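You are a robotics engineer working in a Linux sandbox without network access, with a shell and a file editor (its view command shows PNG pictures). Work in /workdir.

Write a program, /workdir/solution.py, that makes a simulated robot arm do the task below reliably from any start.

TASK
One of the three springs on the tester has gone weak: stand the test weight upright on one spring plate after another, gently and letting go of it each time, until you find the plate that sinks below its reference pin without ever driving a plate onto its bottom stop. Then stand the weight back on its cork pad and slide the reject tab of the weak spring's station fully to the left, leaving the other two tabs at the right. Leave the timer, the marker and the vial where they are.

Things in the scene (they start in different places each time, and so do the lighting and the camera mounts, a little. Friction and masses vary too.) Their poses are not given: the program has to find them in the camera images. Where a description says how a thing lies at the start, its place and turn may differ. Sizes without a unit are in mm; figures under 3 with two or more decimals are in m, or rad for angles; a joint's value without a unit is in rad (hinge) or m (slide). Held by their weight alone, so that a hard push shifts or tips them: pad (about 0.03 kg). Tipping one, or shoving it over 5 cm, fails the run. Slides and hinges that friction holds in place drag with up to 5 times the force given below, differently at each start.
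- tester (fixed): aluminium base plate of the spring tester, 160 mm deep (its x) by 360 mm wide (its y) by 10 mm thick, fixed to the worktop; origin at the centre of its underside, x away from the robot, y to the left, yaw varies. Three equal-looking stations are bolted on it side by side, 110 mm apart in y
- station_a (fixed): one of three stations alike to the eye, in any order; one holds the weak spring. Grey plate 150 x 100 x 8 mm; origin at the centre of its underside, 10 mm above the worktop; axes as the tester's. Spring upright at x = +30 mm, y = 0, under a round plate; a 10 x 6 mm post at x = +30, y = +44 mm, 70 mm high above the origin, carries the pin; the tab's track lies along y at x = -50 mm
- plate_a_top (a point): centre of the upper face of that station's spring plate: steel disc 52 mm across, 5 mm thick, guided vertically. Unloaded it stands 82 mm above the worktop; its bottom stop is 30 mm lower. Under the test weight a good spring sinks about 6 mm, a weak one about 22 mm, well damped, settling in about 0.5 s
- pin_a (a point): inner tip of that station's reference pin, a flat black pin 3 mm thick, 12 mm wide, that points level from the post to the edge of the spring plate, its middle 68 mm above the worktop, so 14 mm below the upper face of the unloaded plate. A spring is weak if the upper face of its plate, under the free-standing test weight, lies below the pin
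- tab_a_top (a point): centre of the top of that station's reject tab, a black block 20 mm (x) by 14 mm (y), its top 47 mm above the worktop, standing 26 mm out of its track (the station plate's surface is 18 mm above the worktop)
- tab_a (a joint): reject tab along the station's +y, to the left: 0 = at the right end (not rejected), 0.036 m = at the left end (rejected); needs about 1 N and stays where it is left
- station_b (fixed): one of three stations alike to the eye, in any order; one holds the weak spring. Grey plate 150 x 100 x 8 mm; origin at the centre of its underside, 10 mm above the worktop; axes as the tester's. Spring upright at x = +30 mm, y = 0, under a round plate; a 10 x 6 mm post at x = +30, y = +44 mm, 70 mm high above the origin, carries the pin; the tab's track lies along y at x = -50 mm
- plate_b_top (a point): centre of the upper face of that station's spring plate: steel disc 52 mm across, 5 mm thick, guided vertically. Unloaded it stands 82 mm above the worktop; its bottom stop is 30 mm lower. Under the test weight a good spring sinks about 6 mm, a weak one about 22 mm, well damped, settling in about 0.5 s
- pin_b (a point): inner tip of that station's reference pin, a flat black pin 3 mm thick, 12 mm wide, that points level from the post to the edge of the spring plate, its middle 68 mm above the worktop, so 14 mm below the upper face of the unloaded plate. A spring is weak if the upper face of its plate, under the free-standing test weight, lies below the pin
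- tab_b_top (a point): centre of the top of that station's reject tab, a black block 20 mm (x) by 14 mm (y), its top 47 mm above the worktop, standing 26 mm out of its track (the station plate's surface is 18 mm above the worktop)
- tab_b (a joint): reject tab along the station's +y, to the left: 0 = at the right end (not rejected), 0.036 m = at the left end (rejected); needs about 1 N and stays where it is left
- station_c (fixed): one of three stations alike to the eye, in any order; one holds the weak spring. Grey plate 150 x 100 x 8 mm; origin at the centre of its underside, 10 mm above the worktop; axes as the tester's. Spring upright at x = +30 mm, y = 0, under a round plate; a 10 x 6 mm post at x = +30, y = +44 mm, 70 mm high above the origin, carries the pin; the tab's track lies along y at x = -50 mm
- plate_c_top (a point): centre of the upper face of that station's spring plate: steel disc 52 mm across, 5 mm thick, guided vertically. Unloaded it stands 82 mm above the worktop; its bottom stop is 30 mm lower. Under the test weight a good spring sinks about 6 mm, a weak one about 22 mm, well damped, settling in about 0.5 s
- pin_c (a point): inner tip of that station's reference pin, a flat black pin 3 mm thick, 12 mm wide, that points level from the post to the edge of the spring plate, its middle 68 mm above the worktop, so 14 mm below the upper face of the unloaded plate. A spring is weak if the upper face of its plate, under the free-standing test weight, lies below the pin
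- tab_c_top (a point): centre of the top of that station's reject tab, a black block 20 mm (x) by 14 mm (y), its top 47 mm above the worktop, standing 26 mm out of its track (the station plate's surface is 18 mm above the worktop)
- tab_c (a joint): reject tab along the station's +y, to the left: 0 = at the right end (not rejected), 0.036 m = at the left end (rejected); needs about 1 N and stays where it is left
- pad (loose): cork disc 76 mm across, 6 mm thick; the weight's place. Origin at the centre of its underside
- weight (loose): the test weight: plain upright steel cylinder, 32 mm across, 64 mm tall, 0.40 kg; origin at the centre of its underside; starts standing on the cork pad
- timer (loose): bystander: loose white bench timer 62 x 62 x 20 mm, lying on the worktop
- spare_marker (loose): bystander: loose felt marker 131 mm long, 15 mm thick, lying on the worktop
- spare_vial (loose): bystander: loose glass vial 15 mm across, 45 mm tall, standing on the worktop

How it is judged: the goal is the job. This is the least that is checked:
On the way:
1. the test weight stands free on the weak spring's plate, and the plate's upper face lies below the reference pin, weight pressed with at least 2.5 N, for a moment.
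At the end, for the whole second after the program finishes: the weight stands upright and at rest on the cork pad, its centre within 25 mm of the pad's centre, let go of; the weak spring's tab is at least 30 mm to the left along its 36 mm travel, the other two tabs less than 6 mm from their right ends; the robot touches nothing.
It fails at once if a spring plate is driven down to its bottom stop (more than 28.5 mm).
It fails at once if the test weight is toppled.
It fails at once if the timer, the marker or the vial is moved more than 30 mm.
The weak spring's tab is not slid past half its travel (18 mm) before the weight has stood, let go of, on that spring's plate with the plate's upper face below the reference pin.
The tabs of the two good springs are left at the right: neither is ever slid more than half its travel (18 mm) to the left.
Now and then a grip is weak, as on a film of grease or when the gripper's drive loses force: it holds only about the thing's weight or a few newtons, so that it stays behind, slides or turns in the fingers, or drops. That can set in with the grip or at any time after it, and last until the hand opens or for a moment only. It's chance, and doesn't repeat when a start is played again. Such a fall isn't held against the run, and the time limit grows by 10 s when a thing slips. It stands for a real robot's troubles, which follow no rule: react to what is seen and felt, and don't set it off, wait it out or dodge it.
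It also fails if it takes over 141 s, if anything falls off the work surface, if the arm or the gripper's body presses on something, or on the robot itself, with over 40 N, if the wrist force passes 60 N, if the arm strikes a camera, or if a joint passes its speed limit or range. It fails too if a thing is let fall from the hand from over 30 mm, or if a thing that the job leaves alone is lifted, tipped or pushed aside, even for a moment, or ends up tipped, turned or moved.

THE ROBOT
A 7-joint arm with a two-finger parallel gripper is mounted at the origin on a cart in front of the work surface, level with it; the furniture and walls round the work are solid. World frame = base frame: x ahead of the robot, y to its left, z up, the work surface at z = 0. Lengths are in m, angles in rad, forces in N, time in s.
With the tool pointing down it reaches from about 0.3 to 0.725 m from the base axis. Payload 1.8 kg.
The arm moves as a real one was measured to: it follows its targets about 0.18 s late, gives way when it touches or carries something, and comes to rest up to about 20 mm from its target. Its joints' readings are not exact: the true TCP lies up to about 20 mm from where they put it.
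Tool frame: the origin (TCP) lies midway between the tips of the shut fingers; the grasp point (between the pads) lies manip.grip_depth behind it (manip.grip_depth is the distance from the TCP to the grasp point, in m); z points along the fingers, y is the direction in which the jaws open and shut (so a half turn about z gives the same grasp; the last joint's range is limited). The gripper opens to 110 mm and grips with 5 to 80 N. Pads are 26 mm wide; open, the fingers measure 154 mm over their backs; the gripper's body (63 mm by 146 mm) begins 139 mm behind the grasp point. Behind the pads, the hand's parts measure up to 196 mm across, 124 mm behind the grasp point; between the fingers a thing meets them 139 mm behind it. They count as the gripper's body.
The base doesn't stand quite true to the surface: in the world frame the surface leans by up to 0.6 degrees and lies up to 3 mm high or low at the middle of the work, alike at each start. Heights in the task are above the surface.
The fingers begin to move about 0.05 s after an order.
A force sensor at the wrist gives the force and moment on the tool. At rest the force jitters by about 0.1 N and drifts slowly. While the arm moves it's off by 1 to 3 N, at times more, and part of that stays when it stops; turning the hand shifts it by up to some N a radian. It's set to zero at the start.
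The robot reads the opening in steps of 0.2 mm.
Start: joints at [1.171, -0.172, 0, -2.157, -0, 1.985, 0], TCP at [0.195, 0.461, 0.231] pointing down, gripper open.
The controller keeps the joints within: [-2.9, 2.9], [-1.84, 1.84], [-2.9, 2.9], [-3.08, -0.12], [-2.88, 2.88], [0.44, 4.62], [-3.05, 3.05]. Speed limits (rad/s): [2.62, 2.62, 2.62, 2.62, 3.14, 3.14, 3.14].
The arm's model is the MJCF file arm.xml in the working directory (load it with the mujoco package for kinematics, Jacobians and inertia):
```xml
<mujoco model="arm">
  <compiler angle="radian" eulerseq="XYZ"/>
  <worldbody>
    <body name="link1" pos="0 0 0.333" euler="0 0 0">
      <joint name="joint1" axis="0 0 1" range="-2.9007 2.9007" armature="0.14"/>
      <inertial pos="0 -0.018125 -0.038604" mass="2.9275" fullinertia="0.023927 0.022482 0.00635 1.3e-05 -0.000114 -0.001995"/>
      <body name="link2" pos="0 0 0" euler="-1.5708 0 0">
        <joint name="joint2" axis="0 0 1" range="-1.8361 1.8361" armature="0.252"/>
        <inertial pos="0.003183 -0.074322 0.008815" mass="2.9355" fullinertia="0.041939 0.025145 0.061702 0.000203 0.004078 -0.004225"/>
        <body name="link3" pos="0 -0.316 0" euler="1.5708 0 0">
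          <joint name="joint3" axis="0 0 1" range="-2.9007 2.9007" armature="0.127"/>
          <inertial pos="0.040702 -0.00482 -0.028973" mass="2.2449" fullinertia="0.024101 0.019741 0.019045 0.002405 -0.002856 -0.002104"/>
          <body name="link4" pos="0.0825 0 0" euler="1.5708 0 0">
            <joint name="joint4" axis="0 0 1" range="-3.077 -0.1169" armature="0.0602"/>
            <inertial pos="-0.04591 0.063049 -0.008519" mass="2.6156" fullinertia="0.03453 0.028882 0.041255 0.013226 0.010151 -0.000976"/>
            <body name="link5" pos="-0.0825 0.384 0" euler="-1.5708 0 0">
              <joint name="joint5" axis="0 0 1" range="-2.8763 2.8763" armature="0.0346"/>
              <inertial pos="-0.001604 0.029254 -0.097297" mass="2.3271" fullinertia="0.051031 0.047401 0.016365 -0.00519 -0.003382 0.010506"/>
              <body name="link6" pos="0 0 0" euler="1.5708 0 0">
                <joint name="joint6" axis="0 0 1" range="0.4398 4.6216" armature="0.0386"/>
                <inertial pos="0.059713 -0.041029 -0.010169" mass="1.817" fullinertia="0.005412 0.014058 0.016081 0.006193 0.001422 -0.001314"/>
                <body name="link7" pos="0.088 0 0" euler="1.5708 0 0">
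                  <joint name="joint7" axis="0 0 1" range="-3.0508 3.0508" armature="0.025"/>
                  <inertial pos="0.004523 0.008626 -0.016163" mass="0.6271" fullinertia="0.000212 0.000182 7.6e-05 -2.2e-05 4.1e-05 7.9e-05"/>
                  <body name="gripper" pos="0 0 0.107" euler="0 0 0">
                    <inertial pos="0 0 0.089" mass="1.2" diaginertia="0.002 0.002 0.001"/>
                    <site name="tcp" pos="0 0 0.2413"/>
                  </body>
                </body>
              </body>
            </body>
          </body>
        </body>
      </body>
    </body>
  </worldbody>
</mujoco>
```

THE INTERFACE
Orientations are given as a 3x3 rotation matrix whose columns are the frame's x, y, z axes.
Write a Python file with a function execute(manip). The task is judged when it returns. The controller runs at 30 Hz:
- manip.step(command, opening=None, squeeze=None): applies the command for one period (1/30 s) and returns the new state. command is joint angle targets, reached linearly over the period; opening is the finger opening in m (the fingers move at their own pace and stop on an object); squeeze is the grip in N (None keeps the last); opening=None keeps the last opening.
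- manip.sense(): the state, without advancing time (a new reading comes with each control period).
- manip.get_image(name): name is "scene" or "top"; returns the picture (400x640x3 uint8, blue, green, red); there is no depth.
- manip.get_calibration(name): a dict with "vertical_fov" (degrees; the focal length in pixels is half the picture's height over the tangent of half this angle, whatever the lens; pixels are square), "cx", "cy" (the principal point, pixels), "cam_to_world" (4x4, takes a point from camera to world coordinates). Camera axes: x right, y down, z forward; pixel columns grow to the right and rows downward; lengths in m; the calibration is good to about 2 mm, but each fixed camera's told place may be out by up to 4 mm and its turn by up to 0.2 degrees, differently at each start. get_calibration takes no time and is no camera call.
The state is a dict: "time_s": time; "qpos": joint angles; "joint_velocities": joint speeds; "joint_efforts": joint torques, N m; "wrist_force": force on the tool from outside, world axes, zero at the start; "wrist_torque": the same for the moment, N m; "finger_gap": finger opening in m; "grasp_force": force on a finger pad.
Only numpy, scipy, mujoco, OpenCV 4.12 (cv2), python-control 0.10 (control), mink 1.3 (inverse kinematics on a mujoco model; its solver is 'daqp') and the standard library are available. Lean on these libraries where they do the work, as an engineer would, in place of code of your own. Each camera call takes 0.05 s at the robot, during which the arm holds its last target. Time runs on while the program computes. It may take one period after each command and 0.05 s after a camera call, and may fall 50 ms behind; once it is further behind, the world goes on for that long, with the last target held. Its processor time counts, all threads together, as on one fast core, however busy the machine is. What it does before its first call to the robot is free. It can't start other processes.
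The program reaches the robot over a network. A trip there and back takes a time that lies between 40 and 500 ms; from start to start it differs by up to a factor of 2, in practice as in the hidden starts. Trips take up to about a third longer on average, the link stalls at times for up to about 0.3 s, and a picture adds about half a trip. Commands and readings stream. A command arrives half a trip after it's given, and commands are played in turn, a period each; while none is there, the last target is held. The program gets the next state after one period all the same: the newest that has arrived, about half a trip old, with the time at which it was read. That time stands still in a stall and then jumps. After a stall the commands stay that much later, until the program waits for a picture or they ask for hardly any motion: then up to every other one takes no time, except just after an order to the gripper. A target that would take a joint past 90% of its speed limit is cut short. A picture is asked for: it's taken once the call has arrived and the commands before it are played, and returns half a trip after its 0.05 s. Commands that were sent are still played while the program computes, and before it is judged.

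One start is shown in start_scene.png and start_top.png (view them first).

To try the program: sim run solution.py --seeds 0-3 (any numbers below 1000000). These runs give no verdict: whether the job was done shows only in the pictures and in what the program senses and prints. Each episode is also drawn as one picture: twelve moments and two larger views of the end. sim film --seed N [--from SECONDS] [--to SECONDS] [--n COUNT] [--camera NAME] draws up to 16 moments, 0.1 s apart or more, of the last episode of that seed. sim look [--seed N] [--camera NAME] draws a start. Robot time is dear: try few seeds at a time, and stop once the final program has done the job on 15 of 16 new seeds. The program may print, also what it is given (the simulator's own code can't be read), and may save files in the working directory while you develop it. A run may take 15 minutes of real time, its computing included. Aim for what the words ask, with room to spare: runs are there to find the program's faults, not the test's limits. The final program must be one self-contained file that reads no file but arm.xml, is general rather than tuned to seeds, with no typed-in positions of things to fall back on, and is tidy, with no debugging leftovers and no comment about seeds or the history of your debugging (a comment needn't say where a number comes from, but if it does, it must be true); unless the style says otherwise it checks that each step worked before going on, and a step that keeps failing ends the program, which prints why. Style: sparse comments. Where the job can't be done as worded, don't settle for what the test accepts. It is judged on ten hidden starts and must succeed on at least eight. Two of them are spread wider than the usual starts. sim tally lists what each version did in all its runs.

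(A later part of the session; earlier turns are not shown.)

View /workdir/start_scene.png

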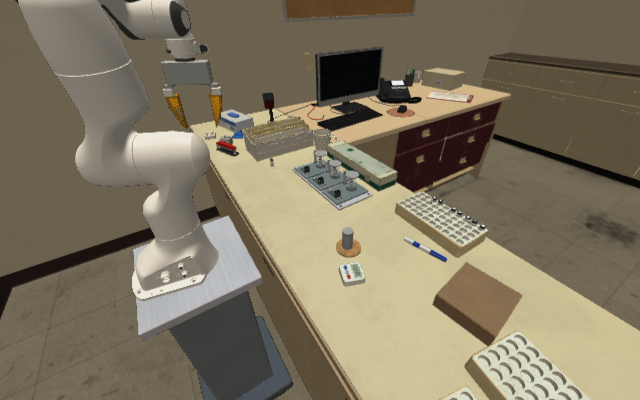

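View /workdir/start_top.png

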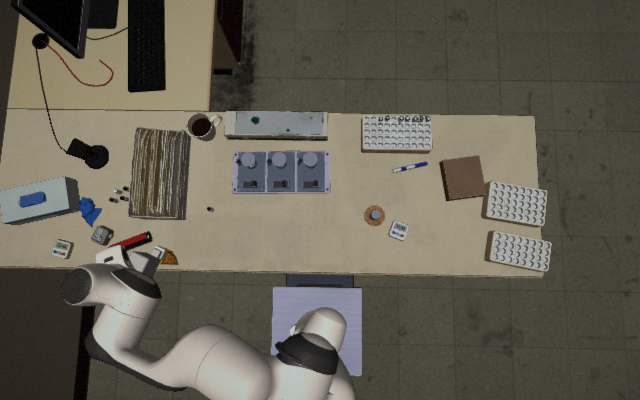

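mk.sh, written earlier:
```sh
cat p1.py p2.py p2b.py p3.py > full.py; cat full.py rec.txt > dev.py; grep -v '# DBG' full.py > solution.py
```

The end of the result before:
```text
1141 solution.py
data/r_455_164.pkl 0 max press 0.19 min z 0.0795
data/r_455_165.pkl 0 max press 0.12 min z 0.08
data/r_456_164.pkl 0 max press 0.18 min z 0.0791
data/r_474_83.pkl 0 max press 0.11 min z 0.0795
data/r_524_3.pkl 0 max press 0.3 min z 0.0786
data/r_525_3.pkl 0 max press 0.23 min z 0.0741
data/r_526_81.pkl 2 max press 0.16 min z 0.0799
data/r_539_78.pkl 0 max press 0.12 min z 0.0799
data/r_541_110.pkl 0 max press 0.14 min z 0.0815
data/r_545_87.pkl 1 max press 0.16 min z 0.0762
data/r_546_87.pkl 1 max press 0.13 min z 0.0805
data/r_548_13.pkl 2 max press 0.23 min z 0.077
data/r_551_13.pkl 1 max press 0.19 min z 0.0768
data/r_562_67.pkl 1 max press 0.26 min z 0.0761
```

```bash
cd /workdir; sim run solution.py --seeds 100-107 | tee f1.txt
```

```text
seed 100: ran (83.48 s, 0.62 s of it while the program computed)
  peaks (forces smoothed over 0.04 s; joint_speed as a share of its limit): {'wrist_N': 9.47, 'joint_speed': 0.56}
  printed:
     27.1 s  Plate 1 from the right stands 6 mm above its pin.
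     38.9 s  Plate 2 from the right stands 7 mm above its pin.
     52.0 s  Plate 3 from the right stands 9 mm below its pin.
     82.0 s  Tabs from the right: 1 mm, 1 mm, 32 mm
     82.0 s  Done: station 3 from the right is rejected, and the weight stands 4 mm from its pad's centre.
seed 101: ran (75.56 s, 0.6 s of it while the program computed)
  peaks (forces smoothed over 0.04 s; joint_speed as a share of its limit): {'wrist_N': 10.69, 'joint_speed': 0.53}
  printed:
     29.5 s  Plate 1 from the right stands 7 mm above its pin.
     43.4 s  Plate 2 from the right stands 10 mm below its pin.
     74.1 s  Tabs from the right: 3 mm, 34 mm, 0 mm
     74.1 s  Done: station 2 from the right is rejected, and the weight stands 2 mm from its pad's centre.
seed 102: ran (59.32 s, 0.62 s of it while the program computed)
  peaks (forces smoothed over 0.04 s; joint_speed as a share of its limit): {'wrist_N': 9.86, 'joint_speed': 0.6}
  printed:
     29.3 s  Plate 1 from the right stands 10 mm below its pin.
     57.9 s  Tabs from the right: 36 mm, 2 mm, 3 mm
     57.9 s  Done: station 1 from the right is rejected, and the weight stands 1 mm from its pad's centre.
seed 103: ran (72.89 s, 0.73 s of it while the program computed)
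  peaks (forces smoothed over 0.04 s; joint_speed as a share of its limit): {'wrist_N': 11.11, 'joint_speed': 0.53}
  printed:
     28.3 s  Plate 1 from the right stands 6 mm above its pin.
     42.0 s  Plate 2 from the right stands 10 mm below its pin.
     71.4 s  Tabs from the right: 1 mm, 35 mm, -1 mm
     71.4 s  Done: station 2 from the right is rejected, and the weight stands 2 mm from its pad's centre.
seed 104: ran (58.98 s, 0.61 s of it while the program computed)
  peaks (forces smoothed over 0.04 s; joint_speed as a share of its limit): {'wrist_N': 10.55, 'joint_speed': 0.5}
  printed:
     28.8 s  Plate 1 from the right stands 10 mm below its pin.
     57.5 s  Tabs from the right: 36 mm, 1 mm, -4 mm
     57.5 s  Done: station 1 from the right is rejected, and the weight stands 1 mm from its pad's centre.
seed 105: ran (98.09 s, 0.56 s of it while the program computed)
  peaks (forces smoothed over 0.04 s; joint_speed as a share of its limit): {'wrist_N': 10.6, 'joint_speed': 0.51}
  printed:
     33.0 s  Plate 1 from the right stands 8 mm above its pin.
     46.8 s  Plate 2 from the right stands 8 mm above its pin.
     62.0 s  Plate 3 from the right stands 9 mm below its pin.
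     96.6 s  Tabs from the right: 1 mm, 0 mm, 34 mm
     96.6 s  Done: station 3 from the right is rejected, and the weight stands 2 mm from its pad's centre.
seed 106: ran (68.42 s, 0.73 s of it while the program computed)
  peaks (forces smoothed over 0.04 s; joint_speed as a share of its limit): {'wrist_N': 11.18, 'joint_speed': 0.53}
  printed:
     34.2 s  Plate 1 from the right stands 10 mm below its pin.
     66.7 s  Tabs from the right: 35 mm, 0 mm, -1 mm
     66.7 s  Done: station 1 from the right is rejected, and the weight stands 2 mm from its pad's centre.
seed 107: ran (76.14 s, 0.6 s of it while the program computed)
  peaks (forces smoothed over 0.04 s; joint_speed as a share of its limit): {'wrist_N': 10.8, 'joint_speed': 0.54}
  printed:
     29.0 s  Plate 1 from the right stands 6 mm above its pin.
     42.6 s  Plate 2 from the right stands 9 mm below its pin.
     74.7 s  Tabs from the right: 1 mm, 34 mm, 1 mm
     74.7 s  Done: station 2 from the right is rejected, and the weight stands 3 mm from its pad's centre.
seed 100 drawn, picture: /workdir/pics/film_34_100.png
seed 101 drawn, picture: /workdir/pics/film_34_101.png
seed 102 drawn, picture: /workdir/pics/film_34_102.png
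seed 103 drawn, picture: /workdir/pics/film_34_103.png
seed 104 drawn, picture: /workdir/pics/film_34_104.png
seed 105 drawn, picture: /workdir/pics/film_34_105.png
seed 106 drawn, picture: /workdir/pics/film_34_106.png
seed 107 drawn, picture: /workdir/pics/film_34_107.png
8 run
```

```bash
cd /workdir; sim run solution.py --seeds 108-115 | tee f2.txt | grep -v drawn; python - <<'E'
import cv2,glob,numpy as np
ims=[]
for s in range(100,116):
    f=sorted(glob.glob(f'pics/film_*_{s}.png'))[-1];a=cv2.imread(f)
    v=cv2.resize(a[795:975,150:470],None,fx=1.5,fy=1.5,interpolation=cv2.INTER_CUBIC)
    w=cv2.resize(a[820:1000,810:1050],None,fx=2,fy=2,interpolation=cv2.INTER_CUBIC)
    cv2.putText(w,str(s),(5,25),0,.8,(0,0,255),2);ims.append(w)
cv2.imwrite('z.png',np.vstack([np.hstack(ims[i:i+4]) for i in range(0,16,4)]))
E
```

View /workdir/z.png

```text
seed 108: ran (72.75 s, 0.66 s of it while the program computed)
  peaks (forces smoothed over 0.04 s; joint_speed as a share of its limit): {'wrist_N': 10.28, 'joint_speed': 0.59}
  printed:
     27.8 s  Plate 1 from the right stands 6 mm above its pin.
     41.2 s  Plate 2 from the right stands 10 mm below its pin.
     71.3 s  Tabs from the right: 1 mm, 35 mm, 1 mm
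     71.3 s  Done: station 2 from the right is rejected, and the weight stands 2 mm from its pad's centre.
seed 109: ran (80.27 s, 0.69 s of it while the program computed)
  peaks (forces smoothed over 0.04 s; joint_speed as a share of its limit): {'wrist_N': 10.71, 'joint_speed': 0.55}
  printed:
     28.1 s  Plate 1 from the right stands 7 mm above its pin.
     31.2 s  The grip is weak: putting the weight back to grip it anew.
     49.4 s  Plate 2 from the right stands 9 mm below its pin.
     78.8 s  Tabs from the right: 0 mm, 35 mm, 1 mm
     78.8 s  Done: station 2 from the right is rejected, and the weight stands 3 mm from its pad's centre.
seed 110: ran (65.01 s, 0.73 s of it while the program computed)
  peaks (forces smoothed over 0.04 s; joint_speed as a share of its limit): {'wrist_N': 10.45, 'joint_speed': 0.49}
  printed:
     32.5 s  Plate 1 from the right stands 10 mm below its pin.
     63.5 s  Tabs from the right: 35 mm, 2 mm, 0 mm
     63.5 s  Done: station 1 from the right is rejected, and the weight stands 1 mm from its pad's centre.
seed 111: ran (71.67 s, 0.69 s of it while the program computed)
  peaks (forces smoothed over 0.04 s; joint_speed as a share of its limit): {'wrist_N': 10.49, 'joint_speed': 0.53}
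  printed:
     27.4 s  Plate 1 from the right stands 6 mm above its pin.
     41.2 s  Plate 2 from the right stands 10 mm below its pin.
     70.2 s  Tabs from the right: 1 mm, 35 mm, 1 mm
     70.2 s  Done: station 2 from the right is rejected, and the weight stands 2 mm from its pad's centre.
seed 112: ran (59.93 s, 0.68 s of it while the program computed)
  peaks (forces smoothed over 0.04 s; joint_speed as a share of its limit): {'wrist_N': 11.24, 'joint_speed': 0.53}
  printed:
     29.4 s  Plate 1 from the right stands 8 mm below its pin.
     58.4 s  Tabs from the right: 35 mm, 1 mm, -3 mm
     58.4 s  Done: station 1 from the right is rejected, and the weight stands 2 mm from its pad's centre.
seed 113: ran (84.33 s, 0.64 s of it while the program computed)
  peaks (forces smoothed over 0.04 s; joint_speed as a share of its limit): {'wrist_N': 10.58, 'joint_speed': 0.58}
  printed:
     27.4 s  Plate 1 from the right stands 7 mm above its pin.
     39.2 s  Plate 2 from the right stands 8 mm above its pin.
     52.8 s  Plate 3 from the right stands 9 mm below its pin.
     82.8 s  Tabs from the right: 2 mm, 0 mm, 34 mm
     82.8 s  Done: station 3 from the right is rejected, and the weight stands 2 mm from its pad's centre.
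seed 114: ran (92.38 s, 0.68 s of it while the program computed)
  peaks (forces smoothed over 0.04 s; joint_speed as a share of its limit): {'wrist_N': 11.75, 'joint_speed': 0.57}
  printed:
     31.2 s  Plate 1 from the right stands 7 mm above its pin.
     44.2 s  Plate 2 from the right stands 8 mm above its pin.
     58.4 s  Plate 3 from the right stands 8 mm below its pin.
     90.9 s  Tabs from the right: 0 mm, 1 mm, 34 mm
     90.9 s  Done: station 3 from the right is rejected, and the weight stands 3 mm from its pad's centre.
seed 115: ran (81.28 s, 0.6 s of it while the program computed)
  peaks (forces smoothed over 0.04 s; joint_speed as a share of its limit): {'wrist_N': 10.42, 'joint_speed': 0.51}
  printed:
     18.8 s  The grip is weak: putting the weight back to grip it anew.
     36.5 s  Plate 1 from the right stands 7 mm above its pin.
     50.1 s  Plate 2 from the right stands 9 mm below its pin.
     79.8 s  Tabs from the right: 0 mm, 37 mm, 2 mm
     79.8 s  Done: station 2 from the right is rejected, and the weight stands 2 mm from its pad's centre.
8 run
```

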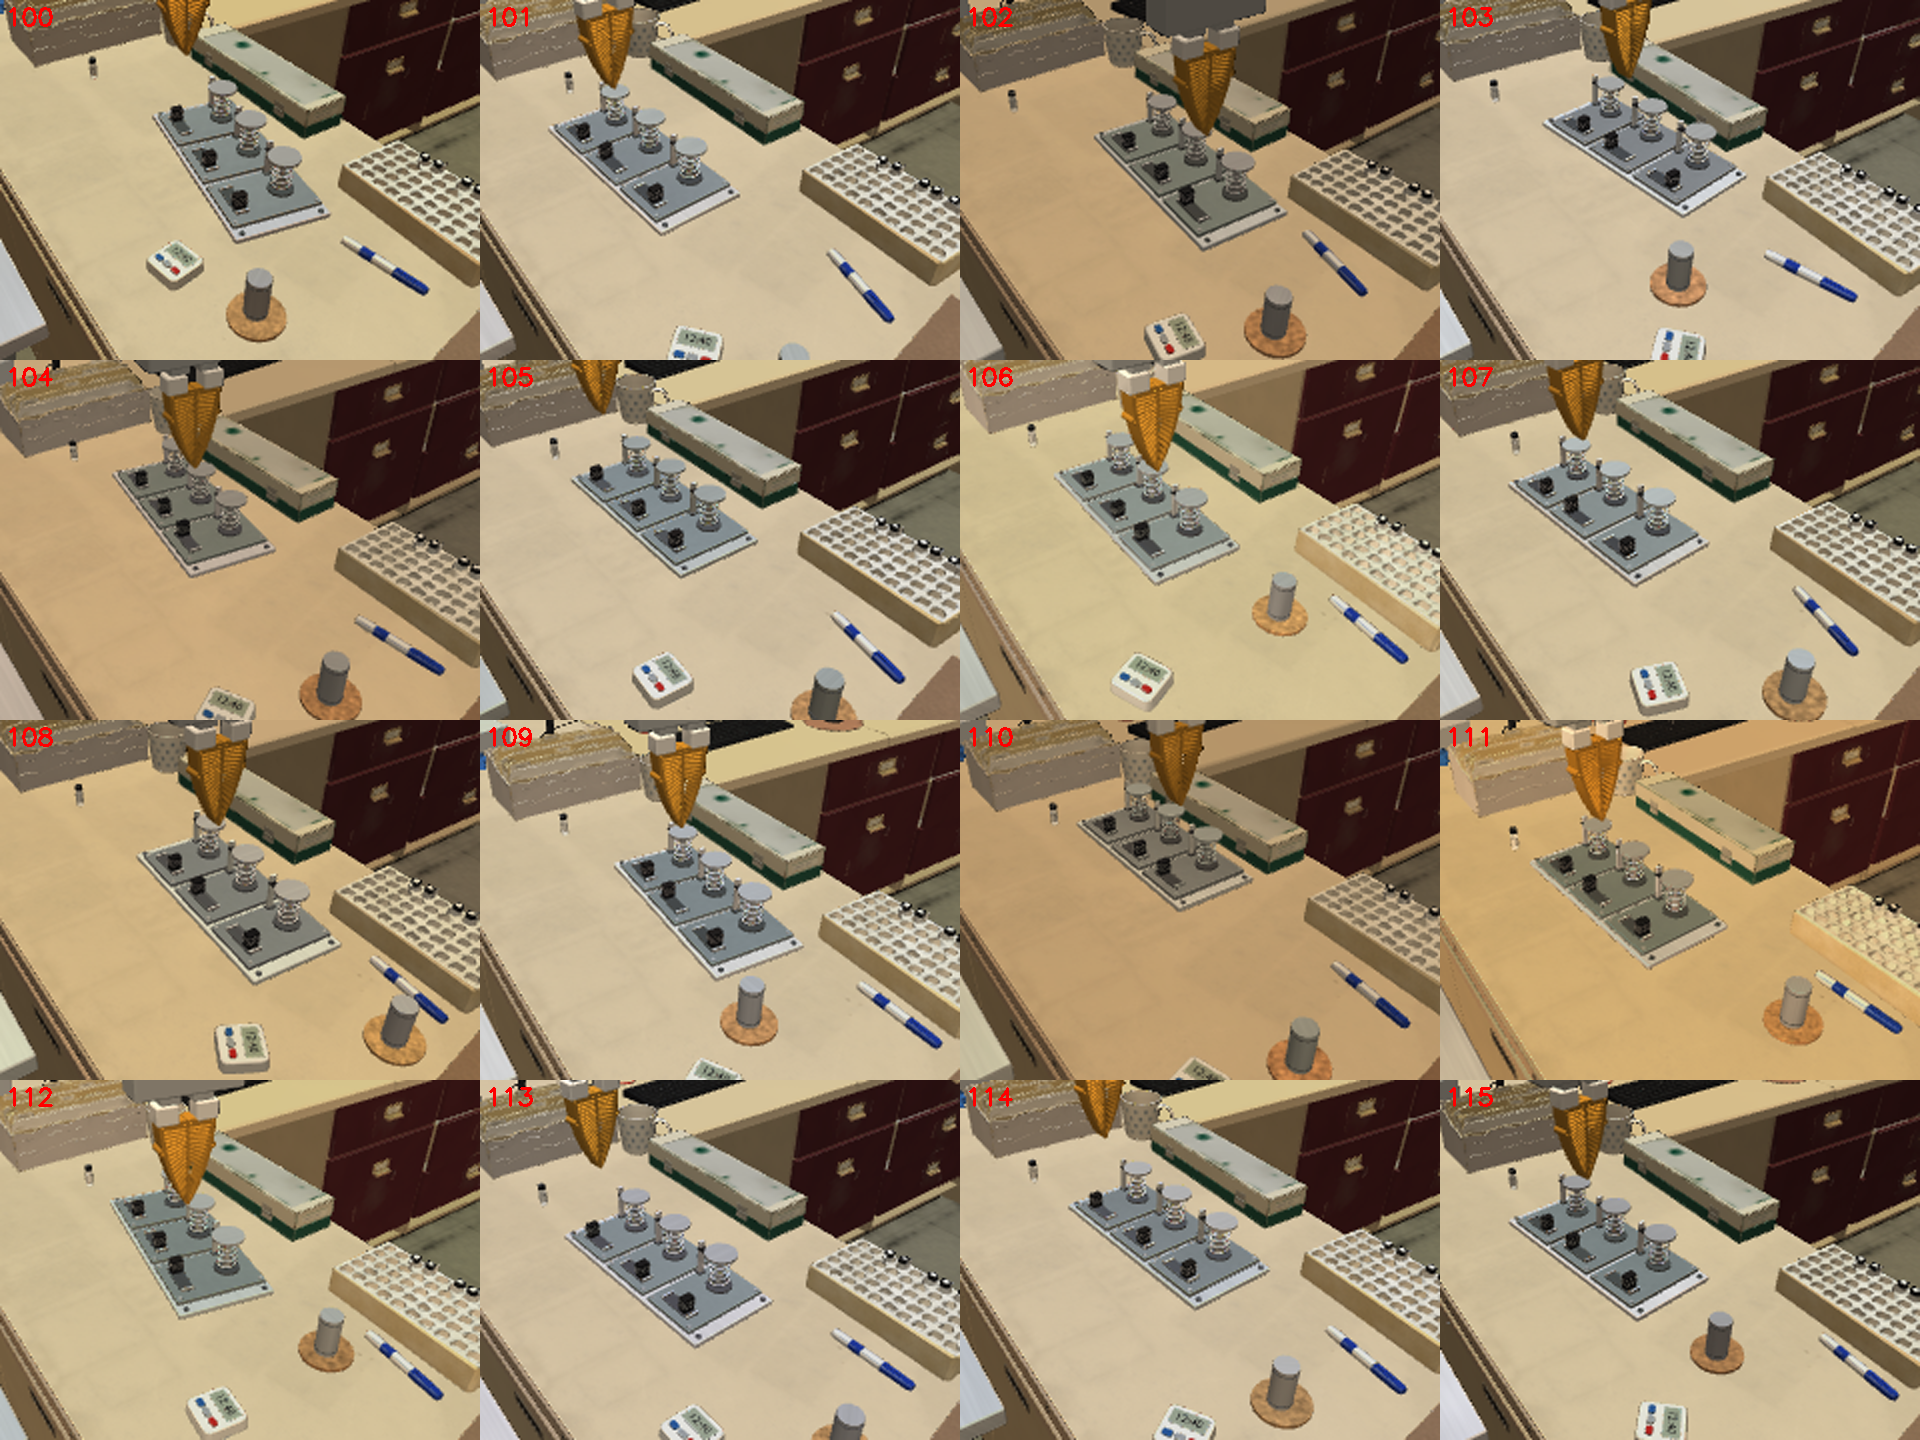

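```bash
cd /workdir; sim film --seed 109 --from 28 --to 39 --n 12; grep -n "DBG\|seed\|print(\|#\|open(" solution.py; sed -n 1,45p solution.py; tail -62 solution.py; sim tally | tail -30; mkdir -p scratch; mv p[123]*.py t*.py id*.py inj* dev.py full.py vis.py kin.py an.py ds.py ex1.py grab.py pl.py sh.py z* rec.txt mk.sh o1.txt f[12].txt data scratch/; ls; ls -t pics | head -1
```

```text
picture: /workdir/pics/part_1_109.png
19:# Finger thickness against distance from the tip.
83:# Shapes are lists of (material, convex point set), painted in order.
338:    # With the fingers' own hue taken out they are black, however they are shaded.
387:# lowest: the point of the weight that it is to be put down on.
415:    # Joint offsets, lean and height of the worktop, turn and shift of each camera.
762:        # A picture takes one and a half trips over the network, and 0.05 s.
770:        self.weight = self.survey.weight  # its base, where it last stood
771:        self.station = None  # whose plate it last stood on
772:        self.grip = np.zeros(3)  # its base in the tool frame while held
773:        self.unladen = 0.0  # vertical wrist force with nothing held
776:        print(f"{self.arm.state['time_s']:5.1f} s  {text}")
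994:            # It has most likely fallen away from where its foot came down.
1141:        print(f"Stopped: {reason}.")
"""Finds the weak spring with the test weight, returns the weight and sets the reject tab."""
import itertools
from collections import namedtuple

import cv2
import mink
import mujoco
import numpy as np
from scipy.optimize import least_squares
from scipy.spatial.transform import Rotation

UP = np.array([0.0, 0.0, 1.0])
WEIGHT_R, WEIGHT_H = 0.016, 0.064
PAD_R, PAD_H = 0.038, 0.006
PLATE_R, PLATE_Z, PIN_Z = 0.026, 0.082, 0.068
STATION_Y = (-0.11, 0.0, 0.11)
STATION_Z, PLATE_X = 0.018, 0.030
TAB_X, TAB_Y, TAB_Z, TAB_TRAVEL = -0.050, -0.018, 0.047, 0.036
# Finger thickness against distance from the tip.
FINGER_PROFILE = [(0.0, 0.0024), (0.015, 0.0109), (0.03, 0.0184), (0.045, 0.0242), (0.06, 0.0296),
                  (0.1, 0.042)]
FINGER_MARK, FINGER_HALF_WIDTH = 0.03, 0.013
WEIGHT_FORCE = 0.4 * 9.81
CAMERAS = ("scene", "top")
RATE, JOINT_SPEED = 30, 1.55
SQUEEZE, JAWS_ROOM = 40.0, 0.034
JAWS_OPEN = 2 * WEIGHT_R + JAWS_ROOM
GRIP_HEIGHT = 0.018
CARRY_Z, TRAVEL_Z = PLATE_Z + 0.024, 0.17
SINKS, FELT_WEAK_SINK = (0.006, 0.022), 0.010
CLUTTER_Z = 0.05
PLAN_MIN, PLAN_MAX, CELL = (0.15, -0.7), (0.9, 0.7), 0.004


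class Failure(Exception):
    pass


class Dropped(Failure):
    pass


def turn(rotvec):
    return cv2.Rodrigues(np.asarray(rotvec, float))[0]

            self.say(f"Plate {station + 1} from the right stands {abs(self.weight[2] - PIN_Z) * 1000:.0f} mm "
                     f"{'below' if seen else 'above'} its pin.")
            if seen == felt or abs(self.weight[2] - PIN_Z) > 0.005:
                return seen
        raise Failure("sight and touch disagree about a spring")

    def push_tab(self, station):
        arm, tester = self.arm, self.survey.tester
        rot, left = tool_down(tester[2]), turn(UP * tester[2])[:, 1]
        contact = on_tester(tester, [TAB_X, STATION_Y[station] + TAB_Y - 0.007 - FINGER_HALF_WIDTH,
                                     TAB_Z - 0.014])
        start = contact - 0.010 * left
        arm.travel(start + 0.035 * UP, rot, opening=0.0)
        arm.settle(0.004)
        self.sight("scene")
        arm.move(start, rot)
        arm.settle(0.003)
        unladen = arm.wait(0.15)
        for travel in np.arange(-0.010, TAB_TRAVEL + 0.03, 0.018 / RATE):
            arm.track(contact + travel * left, rot)
            if (unladen - arm.state["wrist_force"]) @ left > 7.0:
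                break
        arm.move(contact + (TAB_TRAVEL - 0.010) * left, rot)
        arm.rise()
        arm.rest()

    def run(self):
        self.show_fingers()
        self.feel_weight()
        weak = next((station for station in range(3) if self.spring_is_weak(station)), None)
        for _ in range(3):
            self.stand_on(None)
            if self.is_on_pad():
                break
        else:
            raise Failure("the weight does not come to stand in the middle of its pad")
        if weak is None:
            raise Failure("no plate sank below its pin")
        for _ in range(3):
            self.push_tab(weak)
            image = self.arm.look("scene")
            slides = [self.eyes.tab_slide(image, station) for station in range(3)]
            self.say("Tabs from the right: " + ", ".join(f"{slide * 1000:.0f} mm" for slide in slides))
            if slides.pop(weak) > TAB_TRAVEL - 0.005:
                break
        else:
            raise Failure("the reject tab does not reach the left end")
        if max(slides) > 0.006:
            raise Failure("a good spring's tab is not at the right")
        if self.eyes.upright_weight(image, [], self.weight) is None:
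            raise Failure("the weight is no longer on its pad")
        self.say(f"Done: station {weak + 1} from the right is rejected, and the weight stands "
                 f"{np.linalg.norm(self.weight - self.survey.pad) * 1000:.0f} mm from its pad's centre.")


def execute(manip):
    cv2.setNumThreads(1)
    model = mujoco.MjModel.from_xml_path("arm.xml")
    try:
        Job(manip, model).run()
    except Failure as reason:
        print(f"Stopped: {reason}.")
versions 1-5: 15 runs
version 6, inj1.py: 1 runs, on seeds 6; peak wrist force 11 N, highest fall 80 mm, largest shift of a thing to be left alone 0 mm
version 7, inj2.py: 1 runs, on seeds 3; peak wrist force 5 N, highest fall 10 mm, largest shift of a thing to be left alone 0 mm
version 8, inj1.py: 1 runs, on seeds 4; peak wrist force 12 N, highest fall 0 mm, largest shift of a thing to be left alone 0 mm
version 9, inj2.py: 1 runs, on seeds 3; peak wrist force 5 N, highest fall 21 mm, largest shift of a thing to be left alone 0 mm
version 10, inj3.py: 1 runs, on seeds 1; peak wrist force 11 N, highest fall 84 mm, largest shift of a thing to be left alone 0 mm
version 11, inj2.py: 1 runs, on seeds 3; peak wrist force 5 N, highest fall 28 mm, largest shift of a thing to be left alone 0 mm
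version 12, inj3.py: 1 runs, on seeds 9; peak wrist force 10 N, highest fall 18 mm, largest shift of a thing to be left alone 0 mm
version 13, inj2.py: 1 runs, on seeds 3; peak wrist force 5 N, highest fall 21 mm, largest shift of a thing to be left alone 0 mm
version 14, inj3.py: 1 runs, on seeds 1; peak wrist force 11 N, highest fall 81 mm, largest shift of a thing to be left alone 0 mm
version 15, inj2.py: 1 runs, on seeds 3; peak wrist force 8 N, highest fall 18 mm, largest shift of a thing to be left alone 0 mm
version 16, inj3.py: 1 runs, on seeds 7; peak wrist force 10 N, highest fall 30 mm, largest shift of a thing to be left alone 0 mm
version 17, solution.py as it stands: 16 runs, on seeds 100-115; peak wrist force 12 N, highest fall 0 mm, largest shift of a thing to be left alone 0 mm
arm.xml
pics
scratch
solution.py
start_scene.png
start_top.png
part_1_109.png
```

View /workdir/pics/part_1_109.png

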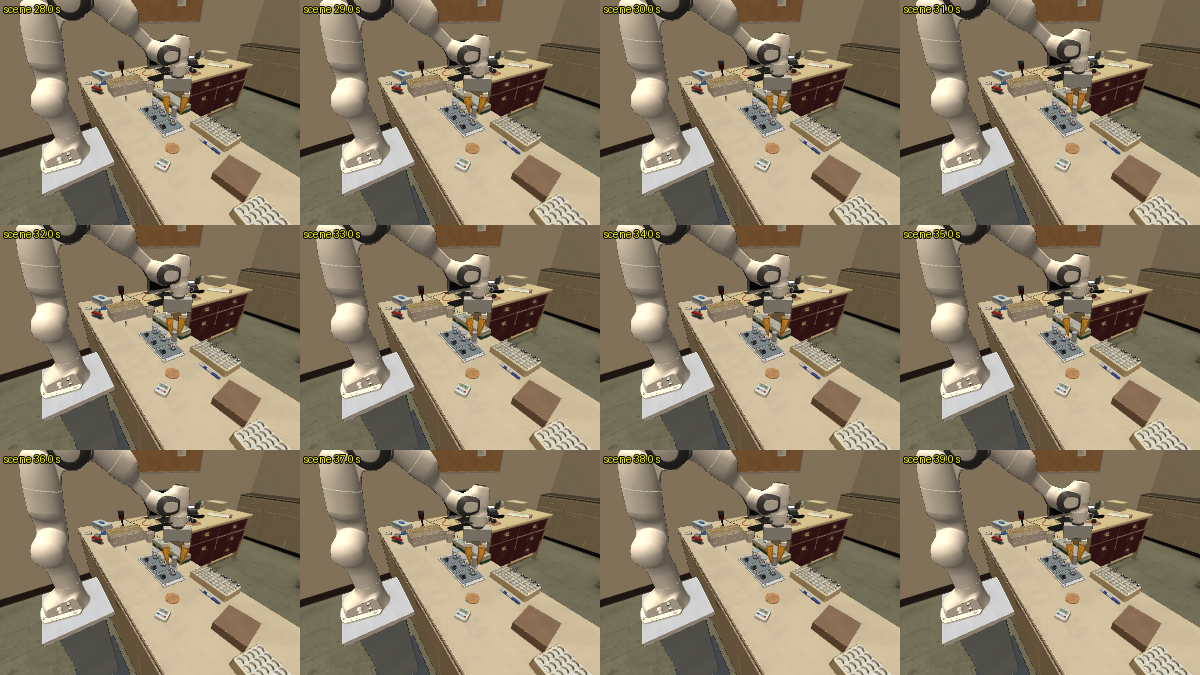

